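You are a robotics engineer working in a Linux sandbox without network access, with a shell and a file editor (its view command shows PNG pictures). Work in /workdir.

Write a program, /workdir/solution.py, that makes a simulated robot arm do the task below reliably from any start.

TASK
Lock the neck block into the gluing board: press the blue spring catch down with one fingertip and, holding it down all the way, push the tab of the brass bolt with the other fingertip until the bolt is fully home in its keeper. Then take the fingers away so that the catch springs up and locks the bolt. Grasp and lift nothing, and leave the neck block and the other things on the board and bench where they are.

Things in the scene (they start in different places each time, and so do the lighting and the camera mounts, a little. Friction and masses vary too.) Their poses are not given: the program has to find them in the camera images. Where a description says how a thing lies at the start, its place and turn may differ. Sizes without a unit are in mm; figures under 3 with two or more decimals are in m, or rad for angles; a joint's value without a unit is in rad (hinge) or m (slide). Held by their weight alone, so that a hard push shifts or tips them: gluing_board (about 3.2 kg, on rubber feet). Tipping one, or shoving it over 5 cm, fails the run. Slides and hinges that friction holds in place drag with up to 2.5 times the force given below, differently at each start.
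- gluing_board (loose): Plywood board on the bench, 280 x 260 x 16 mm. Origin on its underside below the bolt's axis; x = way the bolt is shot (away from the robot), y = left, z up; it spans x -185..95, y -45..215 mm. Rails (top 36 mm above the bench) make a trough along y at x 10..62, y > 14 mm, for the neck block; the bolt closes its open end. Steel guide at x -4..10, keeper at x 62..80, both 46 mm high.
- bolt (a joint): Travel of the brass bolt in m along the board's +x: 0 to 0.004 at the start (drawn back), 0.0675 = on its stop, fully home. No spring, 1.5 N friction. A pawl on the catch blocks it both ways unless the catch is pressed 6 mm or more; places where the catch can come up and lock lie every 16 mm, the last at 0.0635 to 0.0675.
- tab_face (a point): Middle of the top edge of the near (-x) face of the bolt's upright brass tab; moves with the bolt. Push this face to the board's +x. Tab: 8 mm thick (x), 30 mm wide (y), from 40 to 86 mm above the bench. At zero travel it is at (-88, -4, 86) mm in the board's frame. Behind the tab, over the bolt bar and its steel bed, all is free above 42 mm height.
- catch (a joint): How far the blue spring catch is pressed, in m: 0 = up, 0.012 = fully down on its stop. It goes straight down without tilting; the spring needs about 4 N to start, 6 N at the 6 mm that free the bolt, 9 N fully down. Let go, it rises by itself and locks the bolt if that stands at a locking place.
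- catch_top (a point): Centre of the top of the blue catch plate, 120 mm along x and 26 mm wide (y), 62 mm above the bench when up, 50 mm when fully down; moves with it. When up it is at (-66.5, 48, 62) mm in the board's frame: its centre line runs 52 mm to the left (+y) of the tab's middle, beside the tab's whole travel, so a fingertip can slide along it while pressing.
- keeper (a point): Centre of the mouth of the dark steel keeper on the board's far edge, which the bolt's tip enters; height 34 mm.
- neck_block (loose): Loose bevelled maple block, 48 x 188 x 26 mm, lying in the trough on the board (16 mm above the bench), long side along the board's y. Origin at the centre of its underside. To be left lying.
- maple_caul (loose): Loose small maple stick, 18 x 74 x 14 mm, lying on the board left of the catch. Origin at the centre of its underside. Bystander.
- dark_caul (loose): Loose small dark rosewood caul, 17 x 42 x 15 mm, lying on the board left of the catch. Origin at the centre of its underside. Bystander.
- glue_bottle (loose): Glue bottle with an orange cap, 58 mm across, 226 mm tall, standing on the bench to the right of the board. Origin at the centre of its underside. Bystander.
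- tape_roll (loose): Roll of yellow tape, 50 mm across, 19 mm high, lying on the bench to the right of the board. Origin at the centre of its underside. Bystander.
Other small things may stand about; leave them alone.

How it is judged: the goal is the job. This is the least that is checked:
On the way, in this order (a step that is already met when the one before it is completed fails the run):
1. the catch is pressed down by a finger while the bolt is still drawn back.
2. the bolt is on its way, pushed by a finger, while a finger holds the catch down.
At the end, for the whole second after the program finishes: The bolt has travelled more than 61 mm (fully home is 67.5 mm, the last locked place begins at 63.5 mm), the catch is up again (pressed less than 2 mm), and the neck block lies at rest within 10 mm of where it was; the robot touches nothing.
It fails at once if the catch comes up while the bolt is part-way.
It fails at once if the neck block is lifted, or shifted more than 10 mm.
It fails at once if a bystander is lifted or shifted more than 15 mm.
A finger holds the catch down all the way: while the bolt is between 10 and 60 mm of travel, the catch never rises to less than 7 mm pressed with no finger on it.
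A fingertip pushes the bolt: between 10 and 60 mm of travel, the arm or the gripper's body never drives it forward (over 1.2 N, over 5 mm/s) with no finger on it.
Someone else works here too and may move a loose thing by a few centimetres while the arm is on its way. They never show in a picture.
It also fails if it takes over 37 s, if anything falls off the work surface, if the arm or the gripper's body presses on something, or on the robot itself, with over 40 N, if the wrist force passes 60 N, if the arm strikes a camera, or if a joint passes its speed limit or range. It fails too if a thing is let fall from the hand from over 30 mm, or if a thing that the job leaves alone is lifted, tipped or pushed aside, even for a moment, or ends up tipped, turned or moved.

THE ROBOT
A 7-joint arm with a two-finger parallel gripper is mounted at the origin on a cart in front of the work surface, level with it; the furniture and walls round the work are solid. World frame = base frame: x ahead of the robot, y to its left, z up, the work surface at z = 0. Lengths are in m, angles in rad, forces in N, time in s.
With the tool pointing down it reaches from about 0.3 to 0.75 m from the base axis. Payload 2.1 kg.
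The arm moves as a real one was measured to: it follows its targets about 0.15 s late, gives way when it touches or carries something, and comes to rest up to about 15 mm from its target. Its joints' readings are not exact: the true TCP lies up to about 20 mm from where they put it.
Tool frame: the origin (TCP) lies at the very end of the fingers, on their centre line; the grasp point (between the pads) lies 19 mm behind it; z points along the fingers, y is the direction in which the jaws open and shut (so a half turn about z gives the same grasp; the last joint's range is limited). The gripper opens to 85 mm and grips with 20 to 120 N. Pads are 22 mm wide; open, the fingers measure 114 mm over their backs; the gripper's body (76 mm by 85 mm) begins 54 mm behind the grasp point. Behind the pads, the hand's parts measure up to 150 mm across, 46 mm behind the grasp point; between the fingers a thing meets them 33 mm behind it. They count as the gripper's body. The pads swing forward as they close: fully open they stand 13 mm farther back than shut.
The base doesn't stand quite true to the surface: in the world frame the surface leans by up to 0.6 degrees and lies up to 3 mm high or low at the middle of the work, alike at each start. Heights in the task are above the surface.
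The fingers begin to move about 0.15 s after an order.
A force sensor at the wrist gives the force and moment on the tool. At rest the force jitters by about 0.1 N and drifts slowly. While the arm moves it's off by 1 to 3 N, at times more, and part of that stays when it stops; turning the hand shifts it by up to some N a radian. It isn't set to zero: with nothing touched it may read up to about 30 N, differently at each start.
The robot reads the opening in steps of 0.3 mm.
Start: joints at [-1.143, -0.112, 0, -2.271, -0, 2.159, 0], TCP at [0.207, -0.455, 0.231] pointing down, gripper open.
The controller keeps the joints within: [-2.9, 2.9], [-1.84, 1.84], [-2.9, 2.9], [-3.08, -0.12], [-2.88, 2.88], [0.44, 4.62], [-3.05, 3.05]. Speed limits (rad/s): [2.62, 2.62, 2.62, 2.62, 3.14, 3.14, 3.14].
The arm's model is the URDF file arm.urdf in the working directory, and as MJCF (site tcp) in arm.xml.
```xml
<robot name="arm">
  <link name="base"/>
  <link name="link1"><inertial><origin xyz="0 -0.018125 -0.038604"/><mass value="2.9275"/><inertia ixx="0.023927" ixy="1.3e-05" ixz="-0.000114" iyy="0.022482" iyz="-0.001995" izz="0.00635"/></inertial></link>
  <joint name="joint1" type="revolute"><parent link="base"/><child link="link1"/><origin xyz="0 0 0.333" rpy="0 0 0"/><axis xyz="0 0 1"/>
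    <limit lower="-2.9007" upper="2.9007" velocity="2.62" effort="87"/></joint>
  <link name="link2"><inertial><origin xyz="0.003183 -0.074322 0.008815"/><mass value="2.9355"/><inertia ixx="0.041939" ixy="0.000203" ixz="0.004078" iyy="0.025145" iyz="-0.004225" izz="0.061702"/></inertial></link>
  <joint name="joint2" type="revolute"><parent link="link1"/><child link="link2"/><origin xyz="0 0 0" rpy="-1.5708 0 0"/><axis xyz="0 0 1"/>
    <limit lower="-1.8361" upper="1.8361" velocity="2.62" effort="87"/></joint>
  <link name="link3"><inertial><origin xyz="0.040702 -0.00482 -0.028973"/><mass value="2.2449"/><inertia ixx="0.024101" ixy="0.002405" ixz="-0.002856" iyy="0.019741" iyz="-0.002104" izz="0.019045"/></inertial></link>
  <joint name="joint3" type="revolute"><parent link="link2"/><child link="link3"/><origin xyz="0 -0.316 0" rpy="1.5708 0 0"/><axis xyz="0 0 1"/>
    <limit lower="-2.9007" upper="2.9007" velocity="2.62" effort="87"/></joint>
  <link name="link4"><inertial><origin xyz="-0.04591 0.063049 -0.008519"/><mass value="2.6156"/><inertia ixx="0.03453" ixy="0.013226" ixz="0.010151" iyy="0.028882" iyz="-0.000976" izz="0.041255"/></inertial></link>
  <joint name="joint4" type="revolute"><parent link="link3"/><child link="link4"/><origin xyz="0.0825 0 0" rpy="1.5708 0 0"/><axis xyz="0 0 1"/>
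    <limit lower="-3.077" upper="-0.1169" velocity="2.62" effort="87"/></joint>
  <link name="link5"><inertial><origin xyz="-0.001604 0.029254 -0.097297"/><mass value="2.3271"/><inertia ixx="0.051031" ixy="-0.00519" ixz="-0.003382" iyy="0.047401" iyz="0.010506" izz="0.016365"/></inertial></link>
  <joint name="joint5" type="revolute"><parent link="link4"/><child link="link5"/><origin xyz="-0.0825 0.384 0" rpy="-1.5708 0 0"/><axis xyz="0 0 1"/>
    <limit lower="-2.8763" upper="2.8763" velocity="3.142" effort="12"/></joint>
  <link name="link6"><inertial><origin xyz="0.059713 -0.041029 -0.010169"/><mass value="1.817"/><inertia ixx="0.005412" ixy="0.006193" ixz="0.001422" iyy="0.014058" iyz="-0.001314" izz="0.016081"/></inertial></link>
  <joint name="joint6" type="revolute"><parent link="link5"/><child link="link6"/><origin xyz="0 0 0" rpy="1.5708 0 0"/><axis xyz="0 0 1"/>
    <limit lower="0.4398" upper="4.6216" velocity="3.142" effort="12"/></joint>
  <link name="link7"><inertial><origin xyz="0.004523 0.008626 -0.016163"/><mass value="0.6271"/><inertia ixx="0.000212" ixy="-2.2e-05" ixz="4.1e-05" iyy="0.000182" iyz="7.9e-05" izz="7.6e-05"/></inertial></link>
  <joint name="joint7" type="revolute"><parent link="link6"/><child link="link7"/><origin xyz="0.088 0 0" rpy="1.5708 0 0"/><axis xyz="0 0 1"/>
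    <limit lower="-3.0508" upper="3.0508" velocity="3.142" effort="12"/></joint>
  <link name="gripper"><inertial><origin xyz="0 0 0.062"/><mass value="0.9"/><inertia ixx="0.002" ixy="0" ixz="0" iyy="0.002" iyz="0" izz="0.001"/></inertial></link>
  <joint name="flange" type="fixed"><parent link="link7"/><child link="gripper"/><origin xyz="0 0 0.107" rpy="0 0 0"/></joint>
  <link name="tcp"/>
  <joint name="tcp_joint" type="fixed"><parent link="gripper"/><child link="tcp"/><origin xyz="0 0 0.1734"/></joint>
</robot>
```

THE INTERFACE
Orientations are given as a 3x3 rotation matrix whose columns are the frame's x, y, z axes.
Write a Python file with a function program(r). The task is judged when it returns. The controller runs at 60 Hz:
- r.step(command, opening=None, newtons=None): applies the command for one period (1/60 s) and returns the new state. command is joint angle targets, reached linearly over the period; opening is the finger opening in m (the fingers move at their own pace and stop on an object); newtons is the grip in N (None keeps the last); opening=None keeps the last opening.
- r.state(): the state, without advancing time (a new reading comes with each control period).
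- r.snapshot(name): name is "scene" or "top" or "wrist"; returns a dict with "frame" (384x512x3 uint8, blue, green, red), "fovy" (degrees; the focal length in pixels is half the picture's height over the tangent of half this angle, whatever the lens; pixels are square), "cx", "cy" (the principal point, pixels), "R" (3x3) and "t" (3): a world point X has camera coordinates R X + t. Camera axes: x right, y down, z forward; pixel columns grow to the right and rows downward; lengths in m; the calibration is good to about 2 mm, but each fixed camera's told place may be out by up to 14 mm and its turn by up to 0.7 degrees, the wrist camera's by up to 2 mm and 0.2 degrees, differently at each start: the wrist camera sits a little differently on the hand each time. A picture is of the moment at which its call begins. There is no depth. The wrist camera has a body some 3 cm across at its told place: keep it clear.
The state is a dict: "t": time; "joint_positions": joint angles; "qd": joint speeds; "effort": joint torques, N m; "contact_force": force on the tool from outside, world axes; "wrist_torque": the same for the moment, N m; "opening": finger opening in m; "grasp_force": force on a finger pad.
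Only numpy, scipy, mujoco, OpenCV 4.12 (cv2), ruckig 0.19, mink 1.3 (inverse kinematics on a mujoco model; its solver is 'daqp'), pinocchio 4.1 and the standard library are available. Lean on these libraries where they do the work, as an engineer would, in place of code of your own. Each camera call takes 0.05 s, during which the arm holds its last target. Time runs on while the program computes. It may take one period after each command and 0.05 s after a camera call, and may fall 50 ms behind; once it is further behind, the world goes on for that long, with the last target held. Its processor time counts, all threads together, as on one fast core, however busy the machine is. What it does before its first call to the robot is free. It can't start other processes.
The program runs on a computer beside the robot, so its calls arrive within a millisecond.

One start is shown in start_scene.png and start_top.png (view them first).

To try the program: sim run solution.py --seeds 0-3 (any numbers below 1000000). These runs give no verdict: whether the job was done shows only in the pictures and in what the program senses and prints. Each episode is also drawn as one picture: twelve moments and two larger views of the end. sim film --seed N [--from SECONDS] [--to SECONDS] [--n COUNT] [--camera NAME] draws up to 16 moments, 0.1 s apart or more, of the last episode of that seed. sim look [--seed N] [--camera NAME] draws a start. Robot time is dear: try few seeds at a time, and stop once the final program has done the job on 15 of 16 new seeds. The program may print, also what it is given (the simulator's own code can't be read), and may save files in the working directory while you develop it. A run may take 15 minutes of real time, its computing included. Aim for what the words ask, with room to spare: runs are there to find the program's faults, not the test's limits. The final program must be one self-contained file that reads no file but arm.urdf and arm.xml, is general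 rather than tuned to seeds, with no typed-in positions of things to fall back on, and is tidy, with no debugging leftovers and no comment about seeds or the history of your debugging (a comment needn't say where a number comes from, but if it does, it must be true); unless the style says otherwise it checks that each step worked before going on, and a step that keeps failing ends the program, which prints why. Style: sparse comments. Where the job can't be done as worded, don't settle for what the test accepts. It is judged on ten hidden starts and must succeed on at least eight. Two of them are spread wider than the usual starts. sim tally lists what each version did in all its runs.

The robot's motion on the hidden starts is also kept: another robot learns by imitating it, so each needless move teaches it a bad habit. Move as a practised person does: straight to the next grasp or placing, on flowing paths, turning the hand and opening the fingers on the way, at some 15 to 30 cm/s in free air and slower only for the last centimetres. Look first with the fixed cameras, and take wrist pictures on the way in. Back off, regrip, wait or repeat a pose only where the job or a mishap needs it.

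View /workdir/start_scene.png

View /workdir/start_top.png

```bash
cd /workdir; ls -la; cat arm.xml; sim --help; sim run --help; sim look --help; sim film --help; nproc
```

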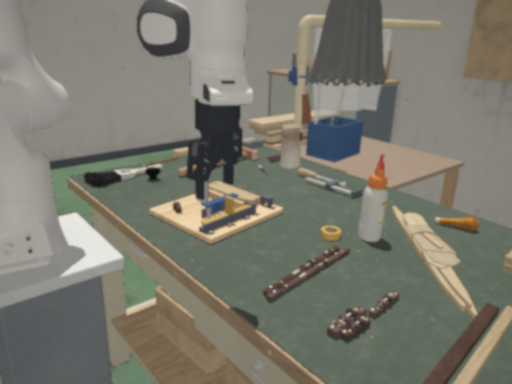

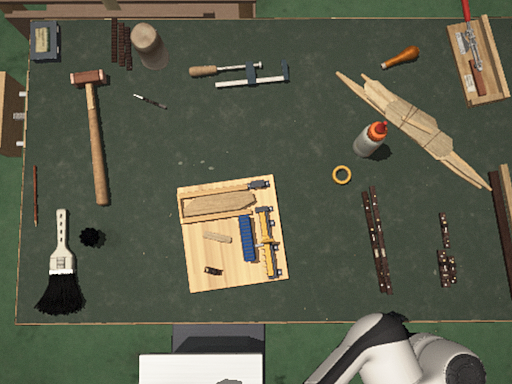

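```text
total 540
drwxr-xr-x  3 agent agent   4096 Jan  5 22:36 .
drwxr-xr-x 23 root  root    4096 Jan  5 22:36 ..
-rw-r--r--  1 agent agent   3548 Jan  1  1970 arm.urdf
-rw-r--r--  1 agent agent   2521 Jan  1  1970 arm.xml
drwxr-xr-x  2 agent agent   4096 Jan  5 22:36 pics
-rw-r--r--  1 agent agent 197022 Jan  1  1970 start_scene.png
-rw-r--r--  1 agent agent 327740 Jan  1  1970 start_top.png
<mujoco model="arm">
  <compiler angle="radian" eulerseq="XYZ"/>
  <worldbody>
    <body name="link1" pos="0 0 0.333" euler="0 0 0">
      <joint name="joint1" axis="0 0 1" range="-2.9007 2.9007" armature="0.135"/>
      <inertial pos="0 -0.018125 -0.038604" mass="2.9275" fullinertia="0.023927 0.022482 0.00635 1.3e-05 -0.000114 -0.001995"/>
      <body name="link2" pos="0 0 0" euler="-1.5708 0 0">
        <joint name="joint2" axis="0 0 1" range="-1.8361 1.8361" armature="0.271"/>
        <inertial pos="0.003183 -0.074322 0.008815" mass="2.9355" fullinertia="0.041939 0.025145 0.061702 0.000203 0.004078 -0.004225"/>
        <body name="link3" pos="0 -0.316 0" euler="1.5708 0 0">
          <joint name="joint3" axis="0 0 1" range="-2.9007 2.9007" armature="0.0984"/>
          <inertial pos="0.040702 -0.00482 -0.028973" mass="2.2449" fullinertia="0.024101 0.019741 0.019045 0.002405 -0.002856 -0.002104"/>
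          <body name="link4" pos="0.0825 0 0" euler="1.5708 0 0">
            <joint name="joint4" axis="0 0 1" range="-3.077 -0.1169" armature="0.0771"/>
            <inertial pos="-0.04591 0.063049 -0.008519" mass="2.6156" fullinertia="0.03453 0.028882 0.041255 0.013226 0.010151 -0.000976"/>
            <body name="link5" pos="-0.0825 0.384 0" euler="-1.5708 0 0">
              <joint name="joint5" axis="0 0 1" range="-2.8763 2.8763" armature="0.0378"/>
              <inertial pos="-0.001604 0.029254 -0.097297" mass="2.3271" fullinertia="0.051031 0.047401 0.016365 -0.00519 -0.003382 0.010506"/>
              <body name="link6" pos="0 0 0" euler="1.5708 0 0">
                <joint name="joint6" axis="0 0 1" range="0.4398 4.6216" armature="0.0402"/>
                <inertial pos="0.059713 -0.041029 -0.010169" mass="1.817" fullinertia="0.005412 0.014058 0.016081 0.006193 0.001422 -0.001314"/>
                <body name="link7" pos="0.088 0 0" euler="1.5708 0 0">
                  <joint name="joint7" axis="0 0 1" range="-3.0508 3.0508" armature="0.0228"/>
                  <inertial pos="0.004523 0.008626 -0.016163" mass="0.6271" fullinertia="0.000212 0.000182 7.6e-05 -2.2e-05 4.1e-05 7.9e-05"/>
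                  <body name="gripper" pos="0 0 0.107" euler="0 0 0">
                    <inertial pos="0 0 0.062" mass="0.9" diaginertia="0.002 0.002 0.001"/>
                    <site name="tcp" pos="0 0 0.1734"/>
                  </body>
                </body>
              </body>
            </body>
          </body>
        </body>
      </body>
    </body>
  </worldbody>
</mujoco>usage: sim [-h] {run,look,film,tally} ...

positional arguments:
  {run,look,film,tally}

options:
  -h, --help            show this help message and exit
usage: sim run [-h] [--seeds SEEDS] [--film] program

positional arguments:
  program

options:
  -h, --help     show this help message and exit
  --seeds SEEDS
  --film
usage: sim look [-h] [--seed SEED] [--camera CAMERA]

options:
  -h, --help       show this help message and exit
  --seed SEED
  --camera CAMERA
usage: sim film [-h] [--seed SEED] [--from START] [--to STOP] [--n N]
                [--camera CAMERA]

options:
  -h, --help       show this help message and exit
  --seed SEED
  --from START
  --to STOP
  --n N
  --camera CAMERA
4
```

```bash
cd /workdir; mkdir -p d; cat > grab.py <<'E'
import numpy as np, pickle, glob
def program(r):
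    n=len(glob.glob('d/g*.pkl'))
    o={k:r.snapshot(k) for k in('top','scene','wrist')}
    o['s']=r.state()
    pickle.dump(o,open(f'd/g{n}_{int(abs(o["top"]["t"][0])*1e6)}.pkl','wb'))
    np.set_printoptions(precision=4,suppress=True)
    for k in('top','scene','wrist'):
        c=o[k];R=np.array(c['R']);print(k,c['fovy'],c['cx'],c['cy'],-R.T@np.array(c['t']),R.ravel())
    print(o['s'])
E
sim run grab.py --seeds 0-3; ls d pics
```

```text
seed 0: ran (1.45 s)
  peaks (forces smoothed over 0.04 s; joint_speed as a share of its limit): {'wrist_N': 0.05, 'joint_speed': 0.0}
  printed:
    top 40.49459433988543 255.94017237867493 197.0706875446643 [ 0.4046 -0.124   1.3883] [-0.003  -1.     -0.     -0.9937  0.003  -0.1124  0.1124 -0.0003 -0.9937]
    scene 46.57434891988188 257.20196432383074 181.6568928585775 [-0.1933 -1.0824  0.4936] [ 0.7796 -0.6251 -0.0396 -0.2351 -0.2335 -0.9435  0.5805  0.7448 -0.3289]
    wrist 63.92503278083012 255.83924511172805 187.1322549674597 [ 0.1599 -0.3972  0.3734] [ 0.9095  0.4157 -0.0002  0.3988 -0.8724  0.2828  0.1174 -0.2573 -0.9592]
    {'t': 0.15, 'joint_positions': array([-1.143 , -0.1082, -0.    , -2.2702, -0.    ,  2.1593,  0.    ]), 'qd': array([-0.0023, -0.0009, -0.0001, -0.0005,  0.001 , -0.0008, -0.0002]), 'effort': array([  0.0554, -27.4651,  -0.053 ,  23.1731,   0.6674,   2.4524,
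            -0.0458]), 'contact_force': array([  5.8389,  11.3699, -19.0064]), 'wrist_torque': array([ 0.3305, -0.0298,  0.0997]), 'grasp_force': 0.0, 'opening': 0.08544900000000001}
seed 1: ran (1.45 s)
  peaks (forces smoothed over 0.04 s; joint_speed as a share of its limit): {'wrist_N': 0.05, 'joint_speed': 0.0}
  printed:
    top 40.49459433988543 255.94017237867493 197.0706875446643 [ 0.3945 -0.1316  1.3775] [-0.019  -0.9998 -0.0017 -0.9959  0.019  -0.0887  0.0887 -0.     -0.9961]
    scene 46.57434891988188 257.20196432383074 181.6568928585775 [-0.1737 -1.0617  0.4886] [ 0.7837 -0.6211 -0.0073 -0.21   -0.2538 -0.9442  0.5845  0.7415 -0.3293]
    wrist 63.92503278083012 255.83924511172805 187.1322549674597 [ 0.1599 -0.3972  0.3734] [ 0.9095  0.4157 -0.0002  0.3988 -0.8724  0.2828  0.1174 -0.2573 -0.9592]
    {'t': 0.15, 'joint_positions': array([-1.143 , -0.1082, -0.    , -2.2702, -0.    ,  2.1593,  0.    ]), 'qd': array([-0.0013,  0.0001,  0.0005,  0.0028, -0.001 ,  0.0028, -0.0011]), 'effort': array([  0.061 , -27.4586,  -0.0541,  23.1843,   0.6652,   2.4443,
            -0.0511]), 'contact_force': array([  1.7787, -10.7118,  -4.8661]), 'wrist_torque': array([ 0.0138,  0.0062, -0.0041]), 'grasp_force': 0.0, 'opening': 0.08544900000000001}
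seed 2: ran (1.45 s)
  peaks (forces smoothed over 0.04 s; joint_speed as a share of its limit): {'wrist_N': 0.05, 'joint_speed': 0.0}
  printed:
    top 40.49459433988543 255.94017237867493 197.0706875446643 [ 0.3879 -0.143   1.4153] [-0.0306 -0.9995 -0.0095 -0.9931  0.0314 -0.1127  0.113   0.006  -0.9936]
    scene 46.57434891988188 257.20196432383074 181.6568928585775 [-0.2006 -1.0763  0.4943] [ 0.7858 -0.6185 -0.0029 -0.2085 -0.2605 -0.9427  0.5823  0.7414 -0.3337]
    wrist 63.92503278083012 255.83924511172805 187.1322549674597 [ 0.1599 -0.3972  0.3734] [ 0.9095  0.4157 -0.0002  0.3988 -0.8724  0.2828  0.1174 -0.2573 -0.9592]
    {'t': 0.15, 'joint_positions': array([-1.143 , -0.1082, -0.    , -2.2702,  0.    ,  2.1593, -0.    ]), 'qd': array([-0.0005,  0.0008,  0.0007,  0.0011,  0.0003, -0.0004, -0.0009]), 'effort': array([  0.06  , -27.4641,  -0.058 ,  23.1781,   0.6669,   2.4445,
            -0.0439]), 'contact_force': array([ -0.4545,  -4.1854, -16.2411]), 'wrist_torque': array([ 0.1247, -0.2337,  0.0626]), 'grasp_force': 0.0, 'opening': 0.08544900000000001}
seed 3: ran (1.45 s)
  peaks (forces smoothed over 0.04 s; joint_speed as a share of its limit): {'wrist_N': 0.05, 'joint_speed': 0.0}
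  printed:
    top 40.49459433988543 255.94017237867493 197.0706875446643 [ 0.4022 -0.1429  1.4085] [-0.0121 -0.9999 -0.0006 -0.9953  0.0122 -0.096   0.096  -0.0005 -0.9954]
    scene 46.57434891988188 257.20196432383074 181.6568928585775 [-0.1884 -1.0628  0.4991] [ 0.8004 -0.5989  0.0247 -0.1811 -0.2809 -0.9425  0.5714  0.7499 -0.3333]
    wrist 63.92503278083012 255.83924511172805 187.1322549674597 [ 0.1599 -0.3972  0.3734] [ 0.9095  0.4157 -0.0002  0.3988 -0.8724  0.2828  0.1174 -0.2573 -0.9592]
    {'t': 0.15, 'joint_positions': array([-1.143 , -0.1082,  0.    , -2.2702, -0.    ,  2.1593, -0.    ]), 'qd': array([-0.0003, -0.0002,  0.0021,  0.002 , -0.0003, -0.0006, -0.0013]), 'effort': array([  0.0588, -27.4703,  -0.0603,  23.1748,   0.671 ,   2.4498,
            -0.0451]), 'contact_force': array([ 5.3265, -0.1305,  0.3588]), 'wrist_torque': array([-0.0122, -0.0656,  0.0414]), 'grasp_force': 0.0, 'opening': 0.08544900000000001}
4 run
d:
g0_117579.pkl
g0_121814.pkl
g0_122674.pkl
g0_137137.pkl

pics:
```

```bash
cd /workdir; cat > v.py <<'E'
import pickle,glob,cv2,numpy as np
fs=sorted(glob.glob('d/g*.pkl'))
rows=[np.hstack([pickle.load(open(f,'rb'))[k]['frame'] for k in('top','scene','wrist')]) for f in fs]
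cv2.imwrite('a.png',np.vstack(rows))
im=cv2.imread('start_top.png')[160:310,160:310]
cv2.imwrite('b.png',cv2.resize(im,None,fx=6,fy=6,interpolation=cv2.INTER_CUBIC))
E
python v.py; ls -R pics; sim tally
```

View /workdir/a.png

View /workdir/b.png

```text
pics:
version 1, grab.py: 4 runs, on seeds 0-3; peak wrist force 0 N, highest fall 0 mm, largest shift of a thing to be left alone 1 mm
The program as it stands hasn't run.
```

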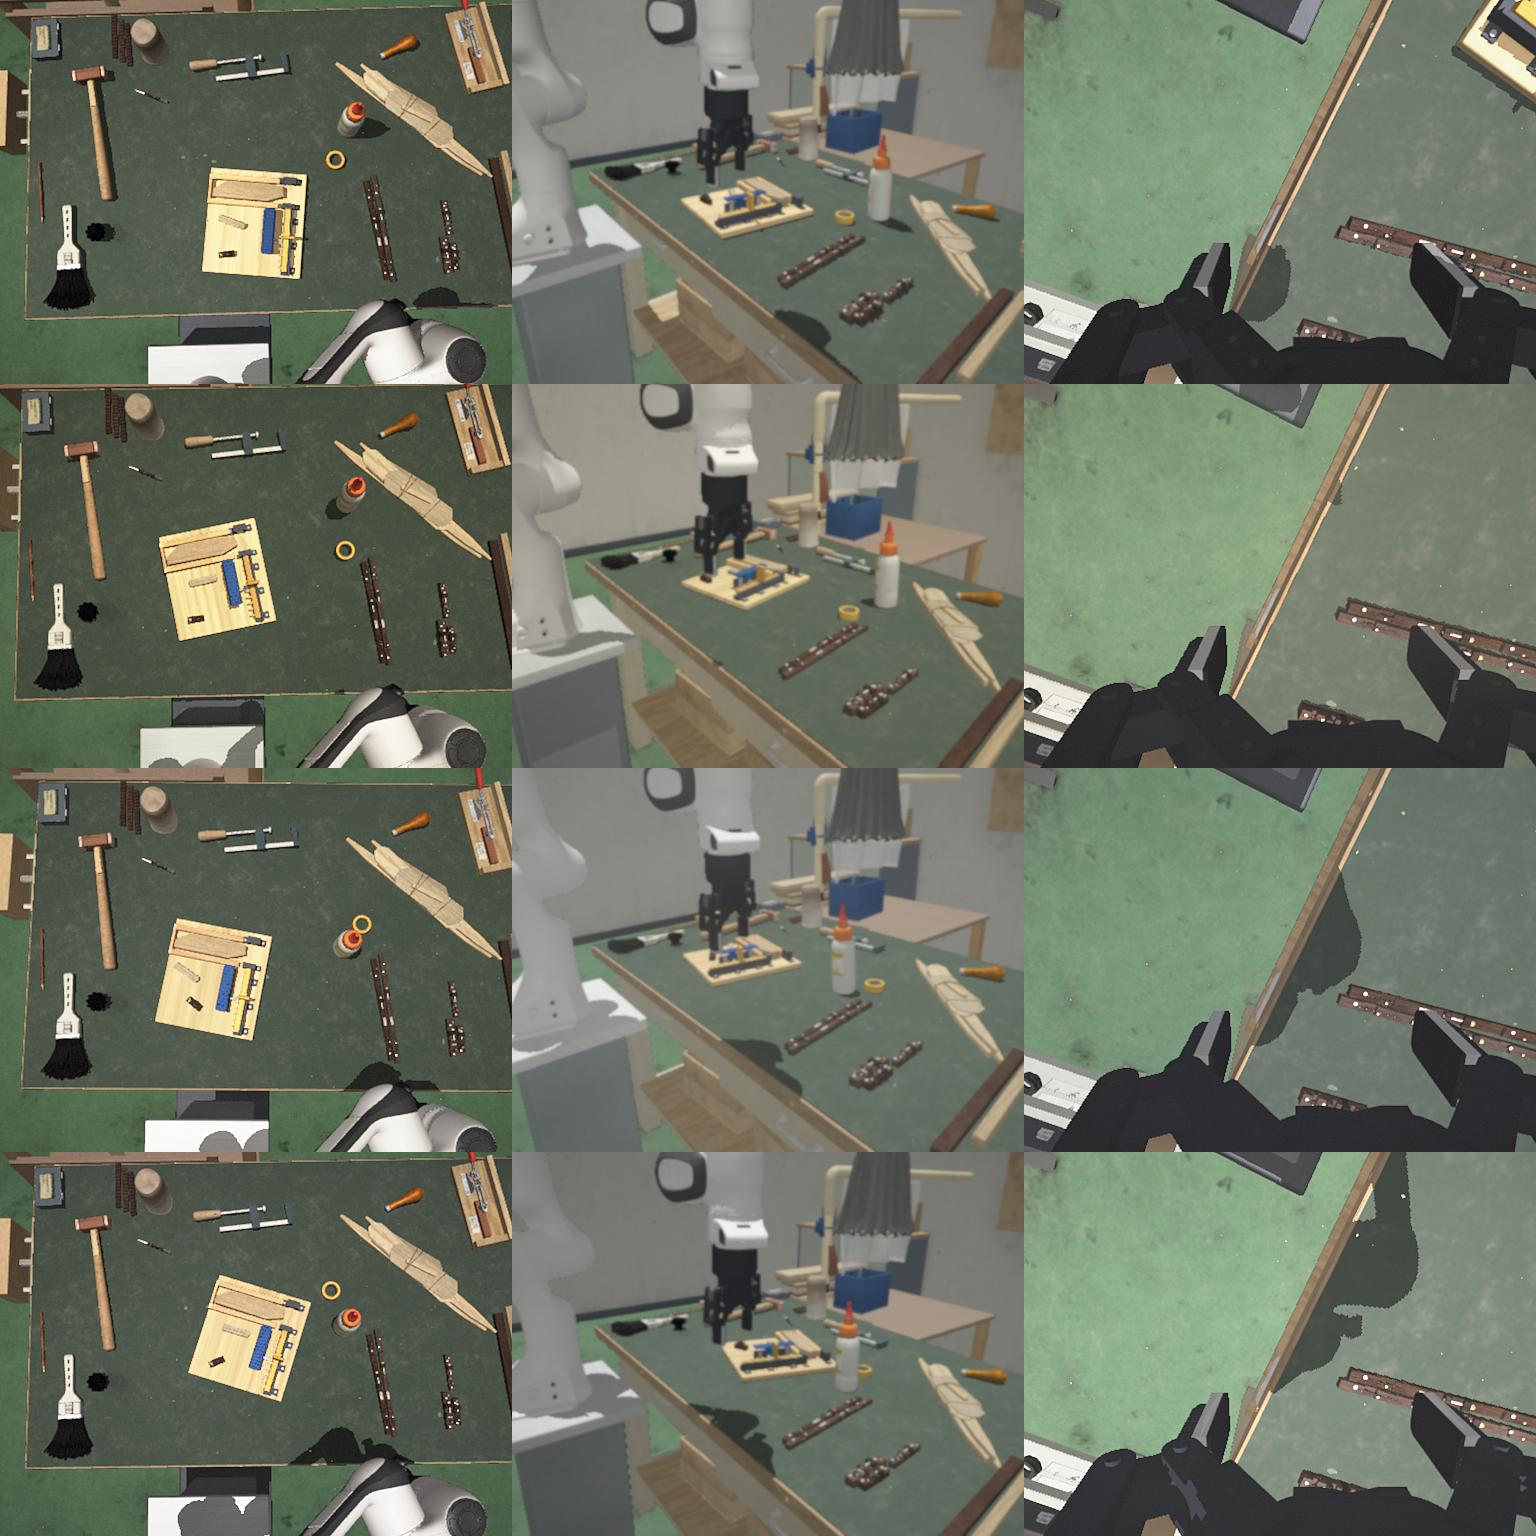

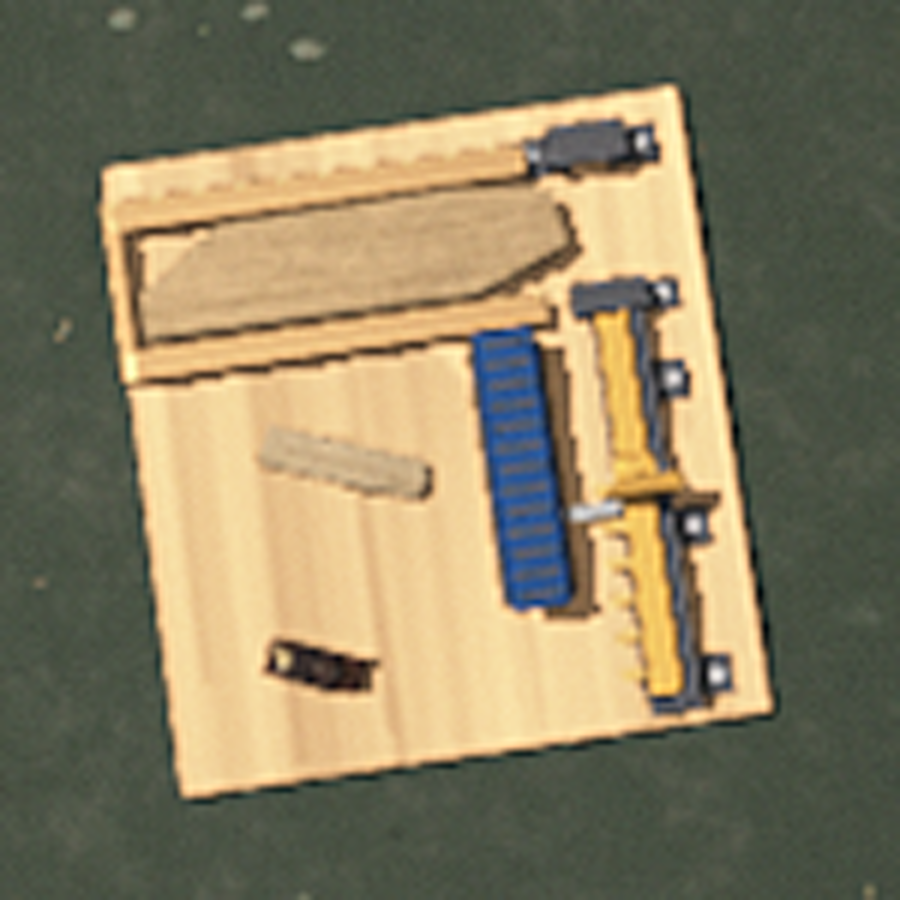

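```bash
cd /workdir; for s in $(seq 10 29); do sim look --seed $s --camera top; done | tail -3; ls pics
```

```text
picture: /workdir/pics/look_18.png
picture: /workdir/pics/look_19.png
picture: /workdir/pics/look_20.png
look_1.png
look_10.png
look_11.png
look_12.png
look_13.png
look_14.png
look_15.png
look_16.png
look_17.png
look_18.png
look_19.png
look_2.png
look_20.png
look_3.png
look_4.png
look_5.png
look_6.png
look_7.png
look_8.png
look_9.png
```

```bash
cd /workdir; python -c "
import cv2,numpy as np
ims=[cv2.imread(f'pics/look_{i}.png') for i in range(1,21)]
print(ims[0].shape)
ims=[cv2.resize(i,(512,384))[60:340,100:440] for i in ims]
cv2.imwrite('a.png',np.vstack([np.hstack(ims[i:i+5]) for i in range(0,20,5)]))"
```

View /workdir/a.png

```text
(384, 512, 3)
```

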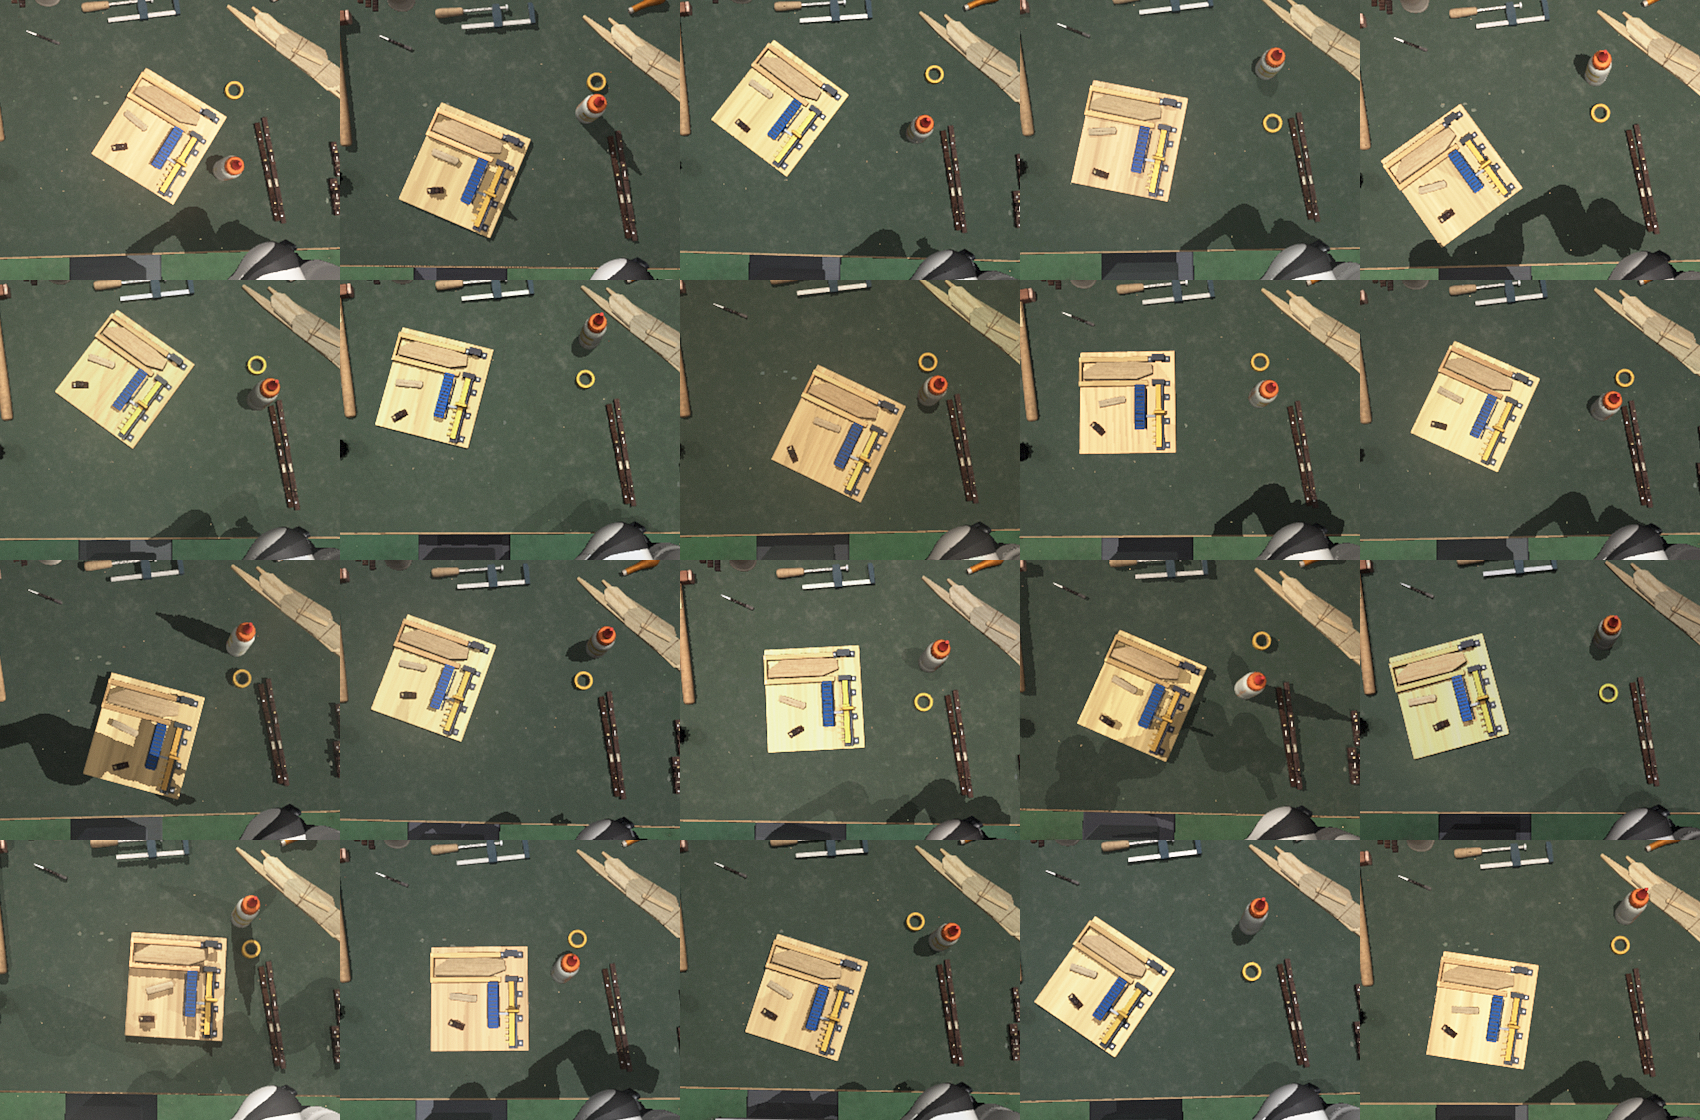

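```bash
cd /workdir; cat > hover.py <<'E'
import numpy as np, pickle, cv2, mujoco
from scipy.spatial.transform import Rotation as Rot
M=mujoco.MjModel.from_xml_path('arm.xml');D=mujoco.MjData(M)
def fk(q):
    D.qpos[:]=q;mujoco.mj_kinematics(M,D);mujoco.mj_comPos(M,D)
    J=np.zeros((6,7));mujoco.mj_jacSite(M,D,J[:3],J[3:],0)
    return D.site_xpos[0].copy(),D.site_xmat[0].reshape(3,3).copy(),J
def ik(q,p,R):
    q=q.copy()
    for _ in range(3):
        a,B,J=fk(q);e=np.r_[p-a,Rot.from_matrix(R@B.T).as_rotvec()]
        q+=J.T@np.linalg.solve(J@J.T+1e-6*np.eye(6),e)
    return q
def back(c,uv,z):
    f=192/np.tan(np.radians(c['fovy'])/2);R=np.array(c['R']);o=-R.T@np.array(c['t'])
    d=np.c_[(uv[:,0]-c['cx'])/f,(uv[:,1]-c['cy'])/f,np.ones(len(uv))]@R
    return o+d*((z-o[2])/d[:,2:])
def program(r):
    top=r.snapshot('top');h=cv2.cvtColor(top['frame'],cv2.COLOR_BGR2HSV)
    m=cv2.morphologyEx(cv2.inRange(h,(100,110,50),(125,255,255)),cv2.MORPH_CLOSE,np.ones((3,3)))
    n,l,st,_=cv2.connectedComponentsWithStats(m);k=1+np.argmax(st[1:,4])
    P=back(top,np.argwhere(l==k)[:,::-1],.06)[:,:2];c=P.mean(0);w,V=np.linalg.eigh(np.cov(P.T));ex=V[:,1]*np.sign(V[0,1]);ey=np.array([-ex[1],ex[0]])
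    yaw=np.arctan2(ex[1],ex[0]);print(c,yaw,np.sqrt(12*w))
    g=np.r_[c-.041*ex-.026*ey,.115]
    s=r.state();q=np.array(s['joint_positions']);p0,R0,_=fk(q)
    R1=Rot.from_euler('z',yaw).as_matrix()@np.diag([1,-1,-1.]);rv=Rot.from_matrix(R1@R0.T).as_rotvec()
    log=[];pics=[];N=170
    for i in range(N+70):
        u=min(1,i/N);u=u*u*(3-2*u)
        p=(1-u)**2*p0+2*u*(1-u)*np.r_[g[:2],.26]+u*u*g
        q=ik(q,p,Rot.from_rotvec(rv*(1-(1-u)**2)).as_matrix()@R0)
        s=r.step(q,opening=.044);log.append((q,s))
        if i in(70,95,120,145,N+60): pics.append((r.snapshot('wrist'),s))
    pickle.dump(dict(top=top,log=log,pics=pics,c=c,yaw=yaw,scene=r.snapshot('scene')),open(f'd/h{int(abs(top["t"][0])*1e6)}.pkl','wb'))
    print(fk(q)[0]-fk(s['joint_positions'])[0],s['opening'])
E
sim run hover.py --seeds 20-22; cat > v.py <<'E'
import pickle,glob,cv2,numpy as np
from hover import *
import matplotlib; matplotlib.use('Agg'); import matplotlib.pyplot as plt
Ds=[pickle.load(open(f,'rb')) for f in sorted(glob.glob('d/h*.pkl'))]
cv2.imwrite('a.png',np.vstack([np.hstack([d['pics'][i][0]['frame'] for i in(0,1,2,4)]) for d in Ds]))
fig,ax=plt.subplots(4,3,figsize=(18,12))
for j,d in enumerate(Ds):
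    t=np.array([s['t'] for q,s in d['log']]);pc=np.array([fk(q)[0] for q,s in d['log']]);pm=np.array([fk(s['joint_positions'])[0] for q,s in d['log']])
    ax[0,j].plot(t,(np.array([np.interp(t-.15,t,x) for x in pc.T]).T-pm)*1e3);ax[1,j].plot(t[1:],np.diff(pm,axis=0)/np.diff(t)[:,None])
    F=np.array([s['contact_force'] for q,s in d['log']]);ax[2,j].plot(t,F-F[0]);ax[3,j].plot(t,[q-s['joint_positions'] for q,s in d['log']])
for a in ax.ravel():a.grid()
plt.tight_layout();plt.savefig('b.png',dpi=80)
E
python v.py
```

View /workdir/a.png

View /workdir/b.png

```text
seed 20: ran (5.65 s)
  peaks (forces smoothed over 0.04 s; joint_speed as a share of its limit): {'wrist_N': 1.41, 'joint_speed': 0.13}
  printed:
    [ 0.40711921 -0.16273626] -0.2783777384444755 [0.02669998 0.11806434]
    [ 0.00248484 -0.00166275  0.00071088] 0.043953000000000006
seed 21: ran (5.65 s)
  peaks (forces smoothed over 0.04 s; joint_speed as a share of its limit): {'wrist_N': 2.46, 'joint_speed': 0.18}
  printed:
    [0.59612246 0.00440054] -0.3133409275071074 [0.02475612 0.11853819]
    [ 0.00600154 -0.00176063  0.00077942] 0.043953000000000006
seed 22: ran (5.65 s)
  peaks (forces smoothed over 0.04 s; joint_speed as a share of its limit): {'wrist_N': 1.86, 'joint_speed': 0.13}
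  printed:
    [ 0.53733976 -0.11677806] 0.05800723122114604 [0.02727047 0.11632904]
    [ 0.00485785 -0.00231389  0.00155434] 0.043953000000000006
seed 20 drawn, picture: /workdir/pics/film_7_20.png
seed 21 drawn, picture: /workdir/pics/film_7_21.png
seed 22 drawn, picture: /workdir/pics/film_7_22.png
3 run
Traceback (most recent call last):
  File "/workdir/v.py", line 3, in <module>
    import matplotlib; matplotlib.use('Agg'); import matplotlib.pyplot as plt
    ^^^^^^^^^^^^^^^^^
ModuleNotFoundError: No module named 'matplotlib'
```

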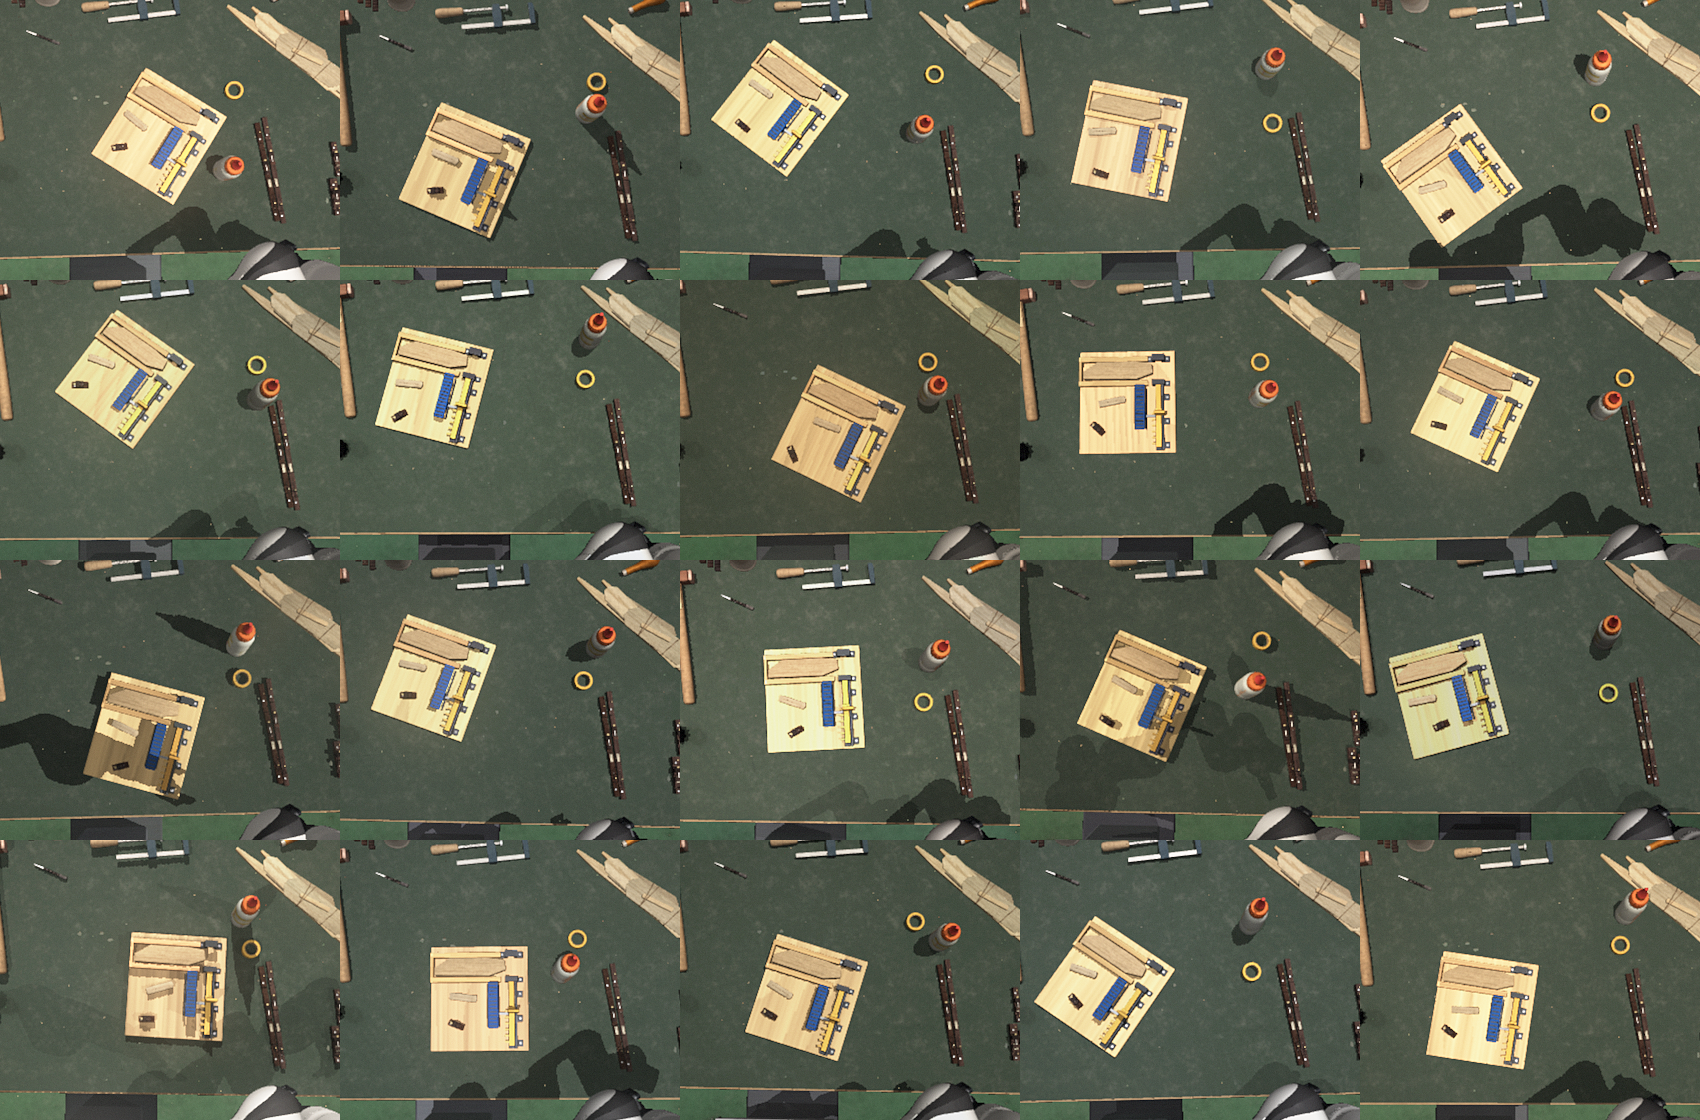

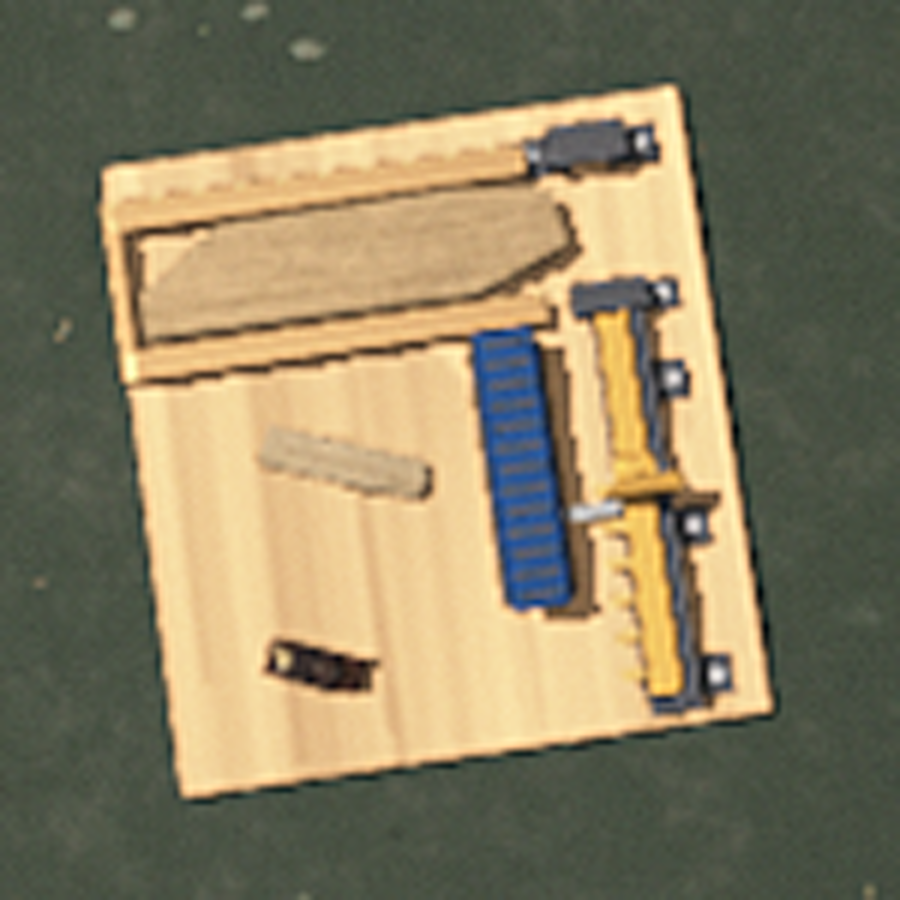

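```bash
cd /workdir; cat > plot.py <<'E'
import numpy as np,cv2
C=[(0,0,220),(0,150,0),(220,0,0),(0,150,200),(200,0,200),(150,150,0),(0,0,0)]
def plot(t,Y,title,W=500,H=230):
    Y=np.array(Y,float).reshape(len(t),-1);im=np.full((H,W,3),255,np.uint8);lo,hi=Y.min(),Y.max()+1e-9
    X=lambda t:45+(t-t0)/(t1-t0)*(W-50);Z=lambda y:H-18-(y-lo)/(hi-lo)*(H-36);t0,t1=t[0],t[-1]
    st=10**np.floor(np.log10((hi-lo)/3));st*=1 if (hi-lo)/st<9 else 2 if (hi-lo)/st<18 else 5
    for y in np.arange(np.ceil(lo/st)*st,hi,st):
        cv2.line(im,(45,int(Z(y))),(W,int(Z(y))),(220,)*3);cv2.putText(im,f'{round(y,6):g}',(0,int(Z(y))+4),0,.38,(0,0,0))
    for x in np.arange(np.ceil(t0),t1):
        cv2.line(im,(int(X(x)),15),(int(X(x)),H-15),(220,)*3);cv2.putText(im,f'{x:g}',(int(X(x)),H-3),0,.38,(0,0,0))
    for k in range(Y.shape[1]):cv2.polylines(im,[np.c_[X(np.array(t)),Z(Y[:,k])].astype(np.int32)],False,C[k],1,16)
    cv2.putText(im,title,(50,11),0,.45,(0,0,0));return im
E
cat > v.py <<'E'
import pickle,glob,cv2,numpy as np
from hover import *
from plot import plot
Ds=[pickle.load(open(f,'rb')) for f in sorted(glob.glob('d/h*.pkl'))]
cv2.imwrite('a.png',np.vstack([np.hstack([d['pics'][i][0]['frame'] for i in(0,2,4)]) for d in Ds]))
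cols=[]
for j,d in enumerate(Ds):
    t=np.array([s['t'] for q,s in d['log']]);pc=np.array([fk(q)[0] for q,s in d['log']]);pm=np.array([fk(s['joint_positions'])[0] for q,s in d['log']])
    F=np.array([s['contact_force'] for q,s in d['log']])
    cols.append(np.vstack([plot(t,(np.array([np.interp(t-.15,t,x) for x in pc.T]).T-pm)*1e3,'err'),plot(t[1:],np.diff(pm,axis=0)/np.diff(t)[:,None],'v'),plot(t,F-F[0],'F'),plot(t,[q-s['joint_positions'] for q,s in d['log']],'dq')]))
    for c,s in d['pics']:
        p,R,_=fk(s['joint_positions']);print(np.round(R.T@(-c['R'].T@c['t']-p)*1e3,2))
cv2.imwrite('b.png',np.hstack(cols))
E
python v.py
```

View /workdir/a.png

View /workdir/b.png

```text
[ -72.58   19.35 -143.26]
[ -72.58   19.35 -143.26]
[ -72.58   19.35 -143.26]
[ -72.58   19.35 -143.26]
[ -72.58   19.35 -143.26]
[ -72.57   19.35 -143.26]
[ -72.58   19.35 -143.26]
[ -72.57   19.35 -143.26]
[ -72.57   19.35 -143.26]
[ -72.57   19.35 -143.26]
[ -72.57   19.35 -143.26]
[ -72.57   19.35 -143.26]
[ -72.57   19.35 -143.26]
[ -72.57   19.35 -143.26]
[ -72.57   19.35 -143.26]
```

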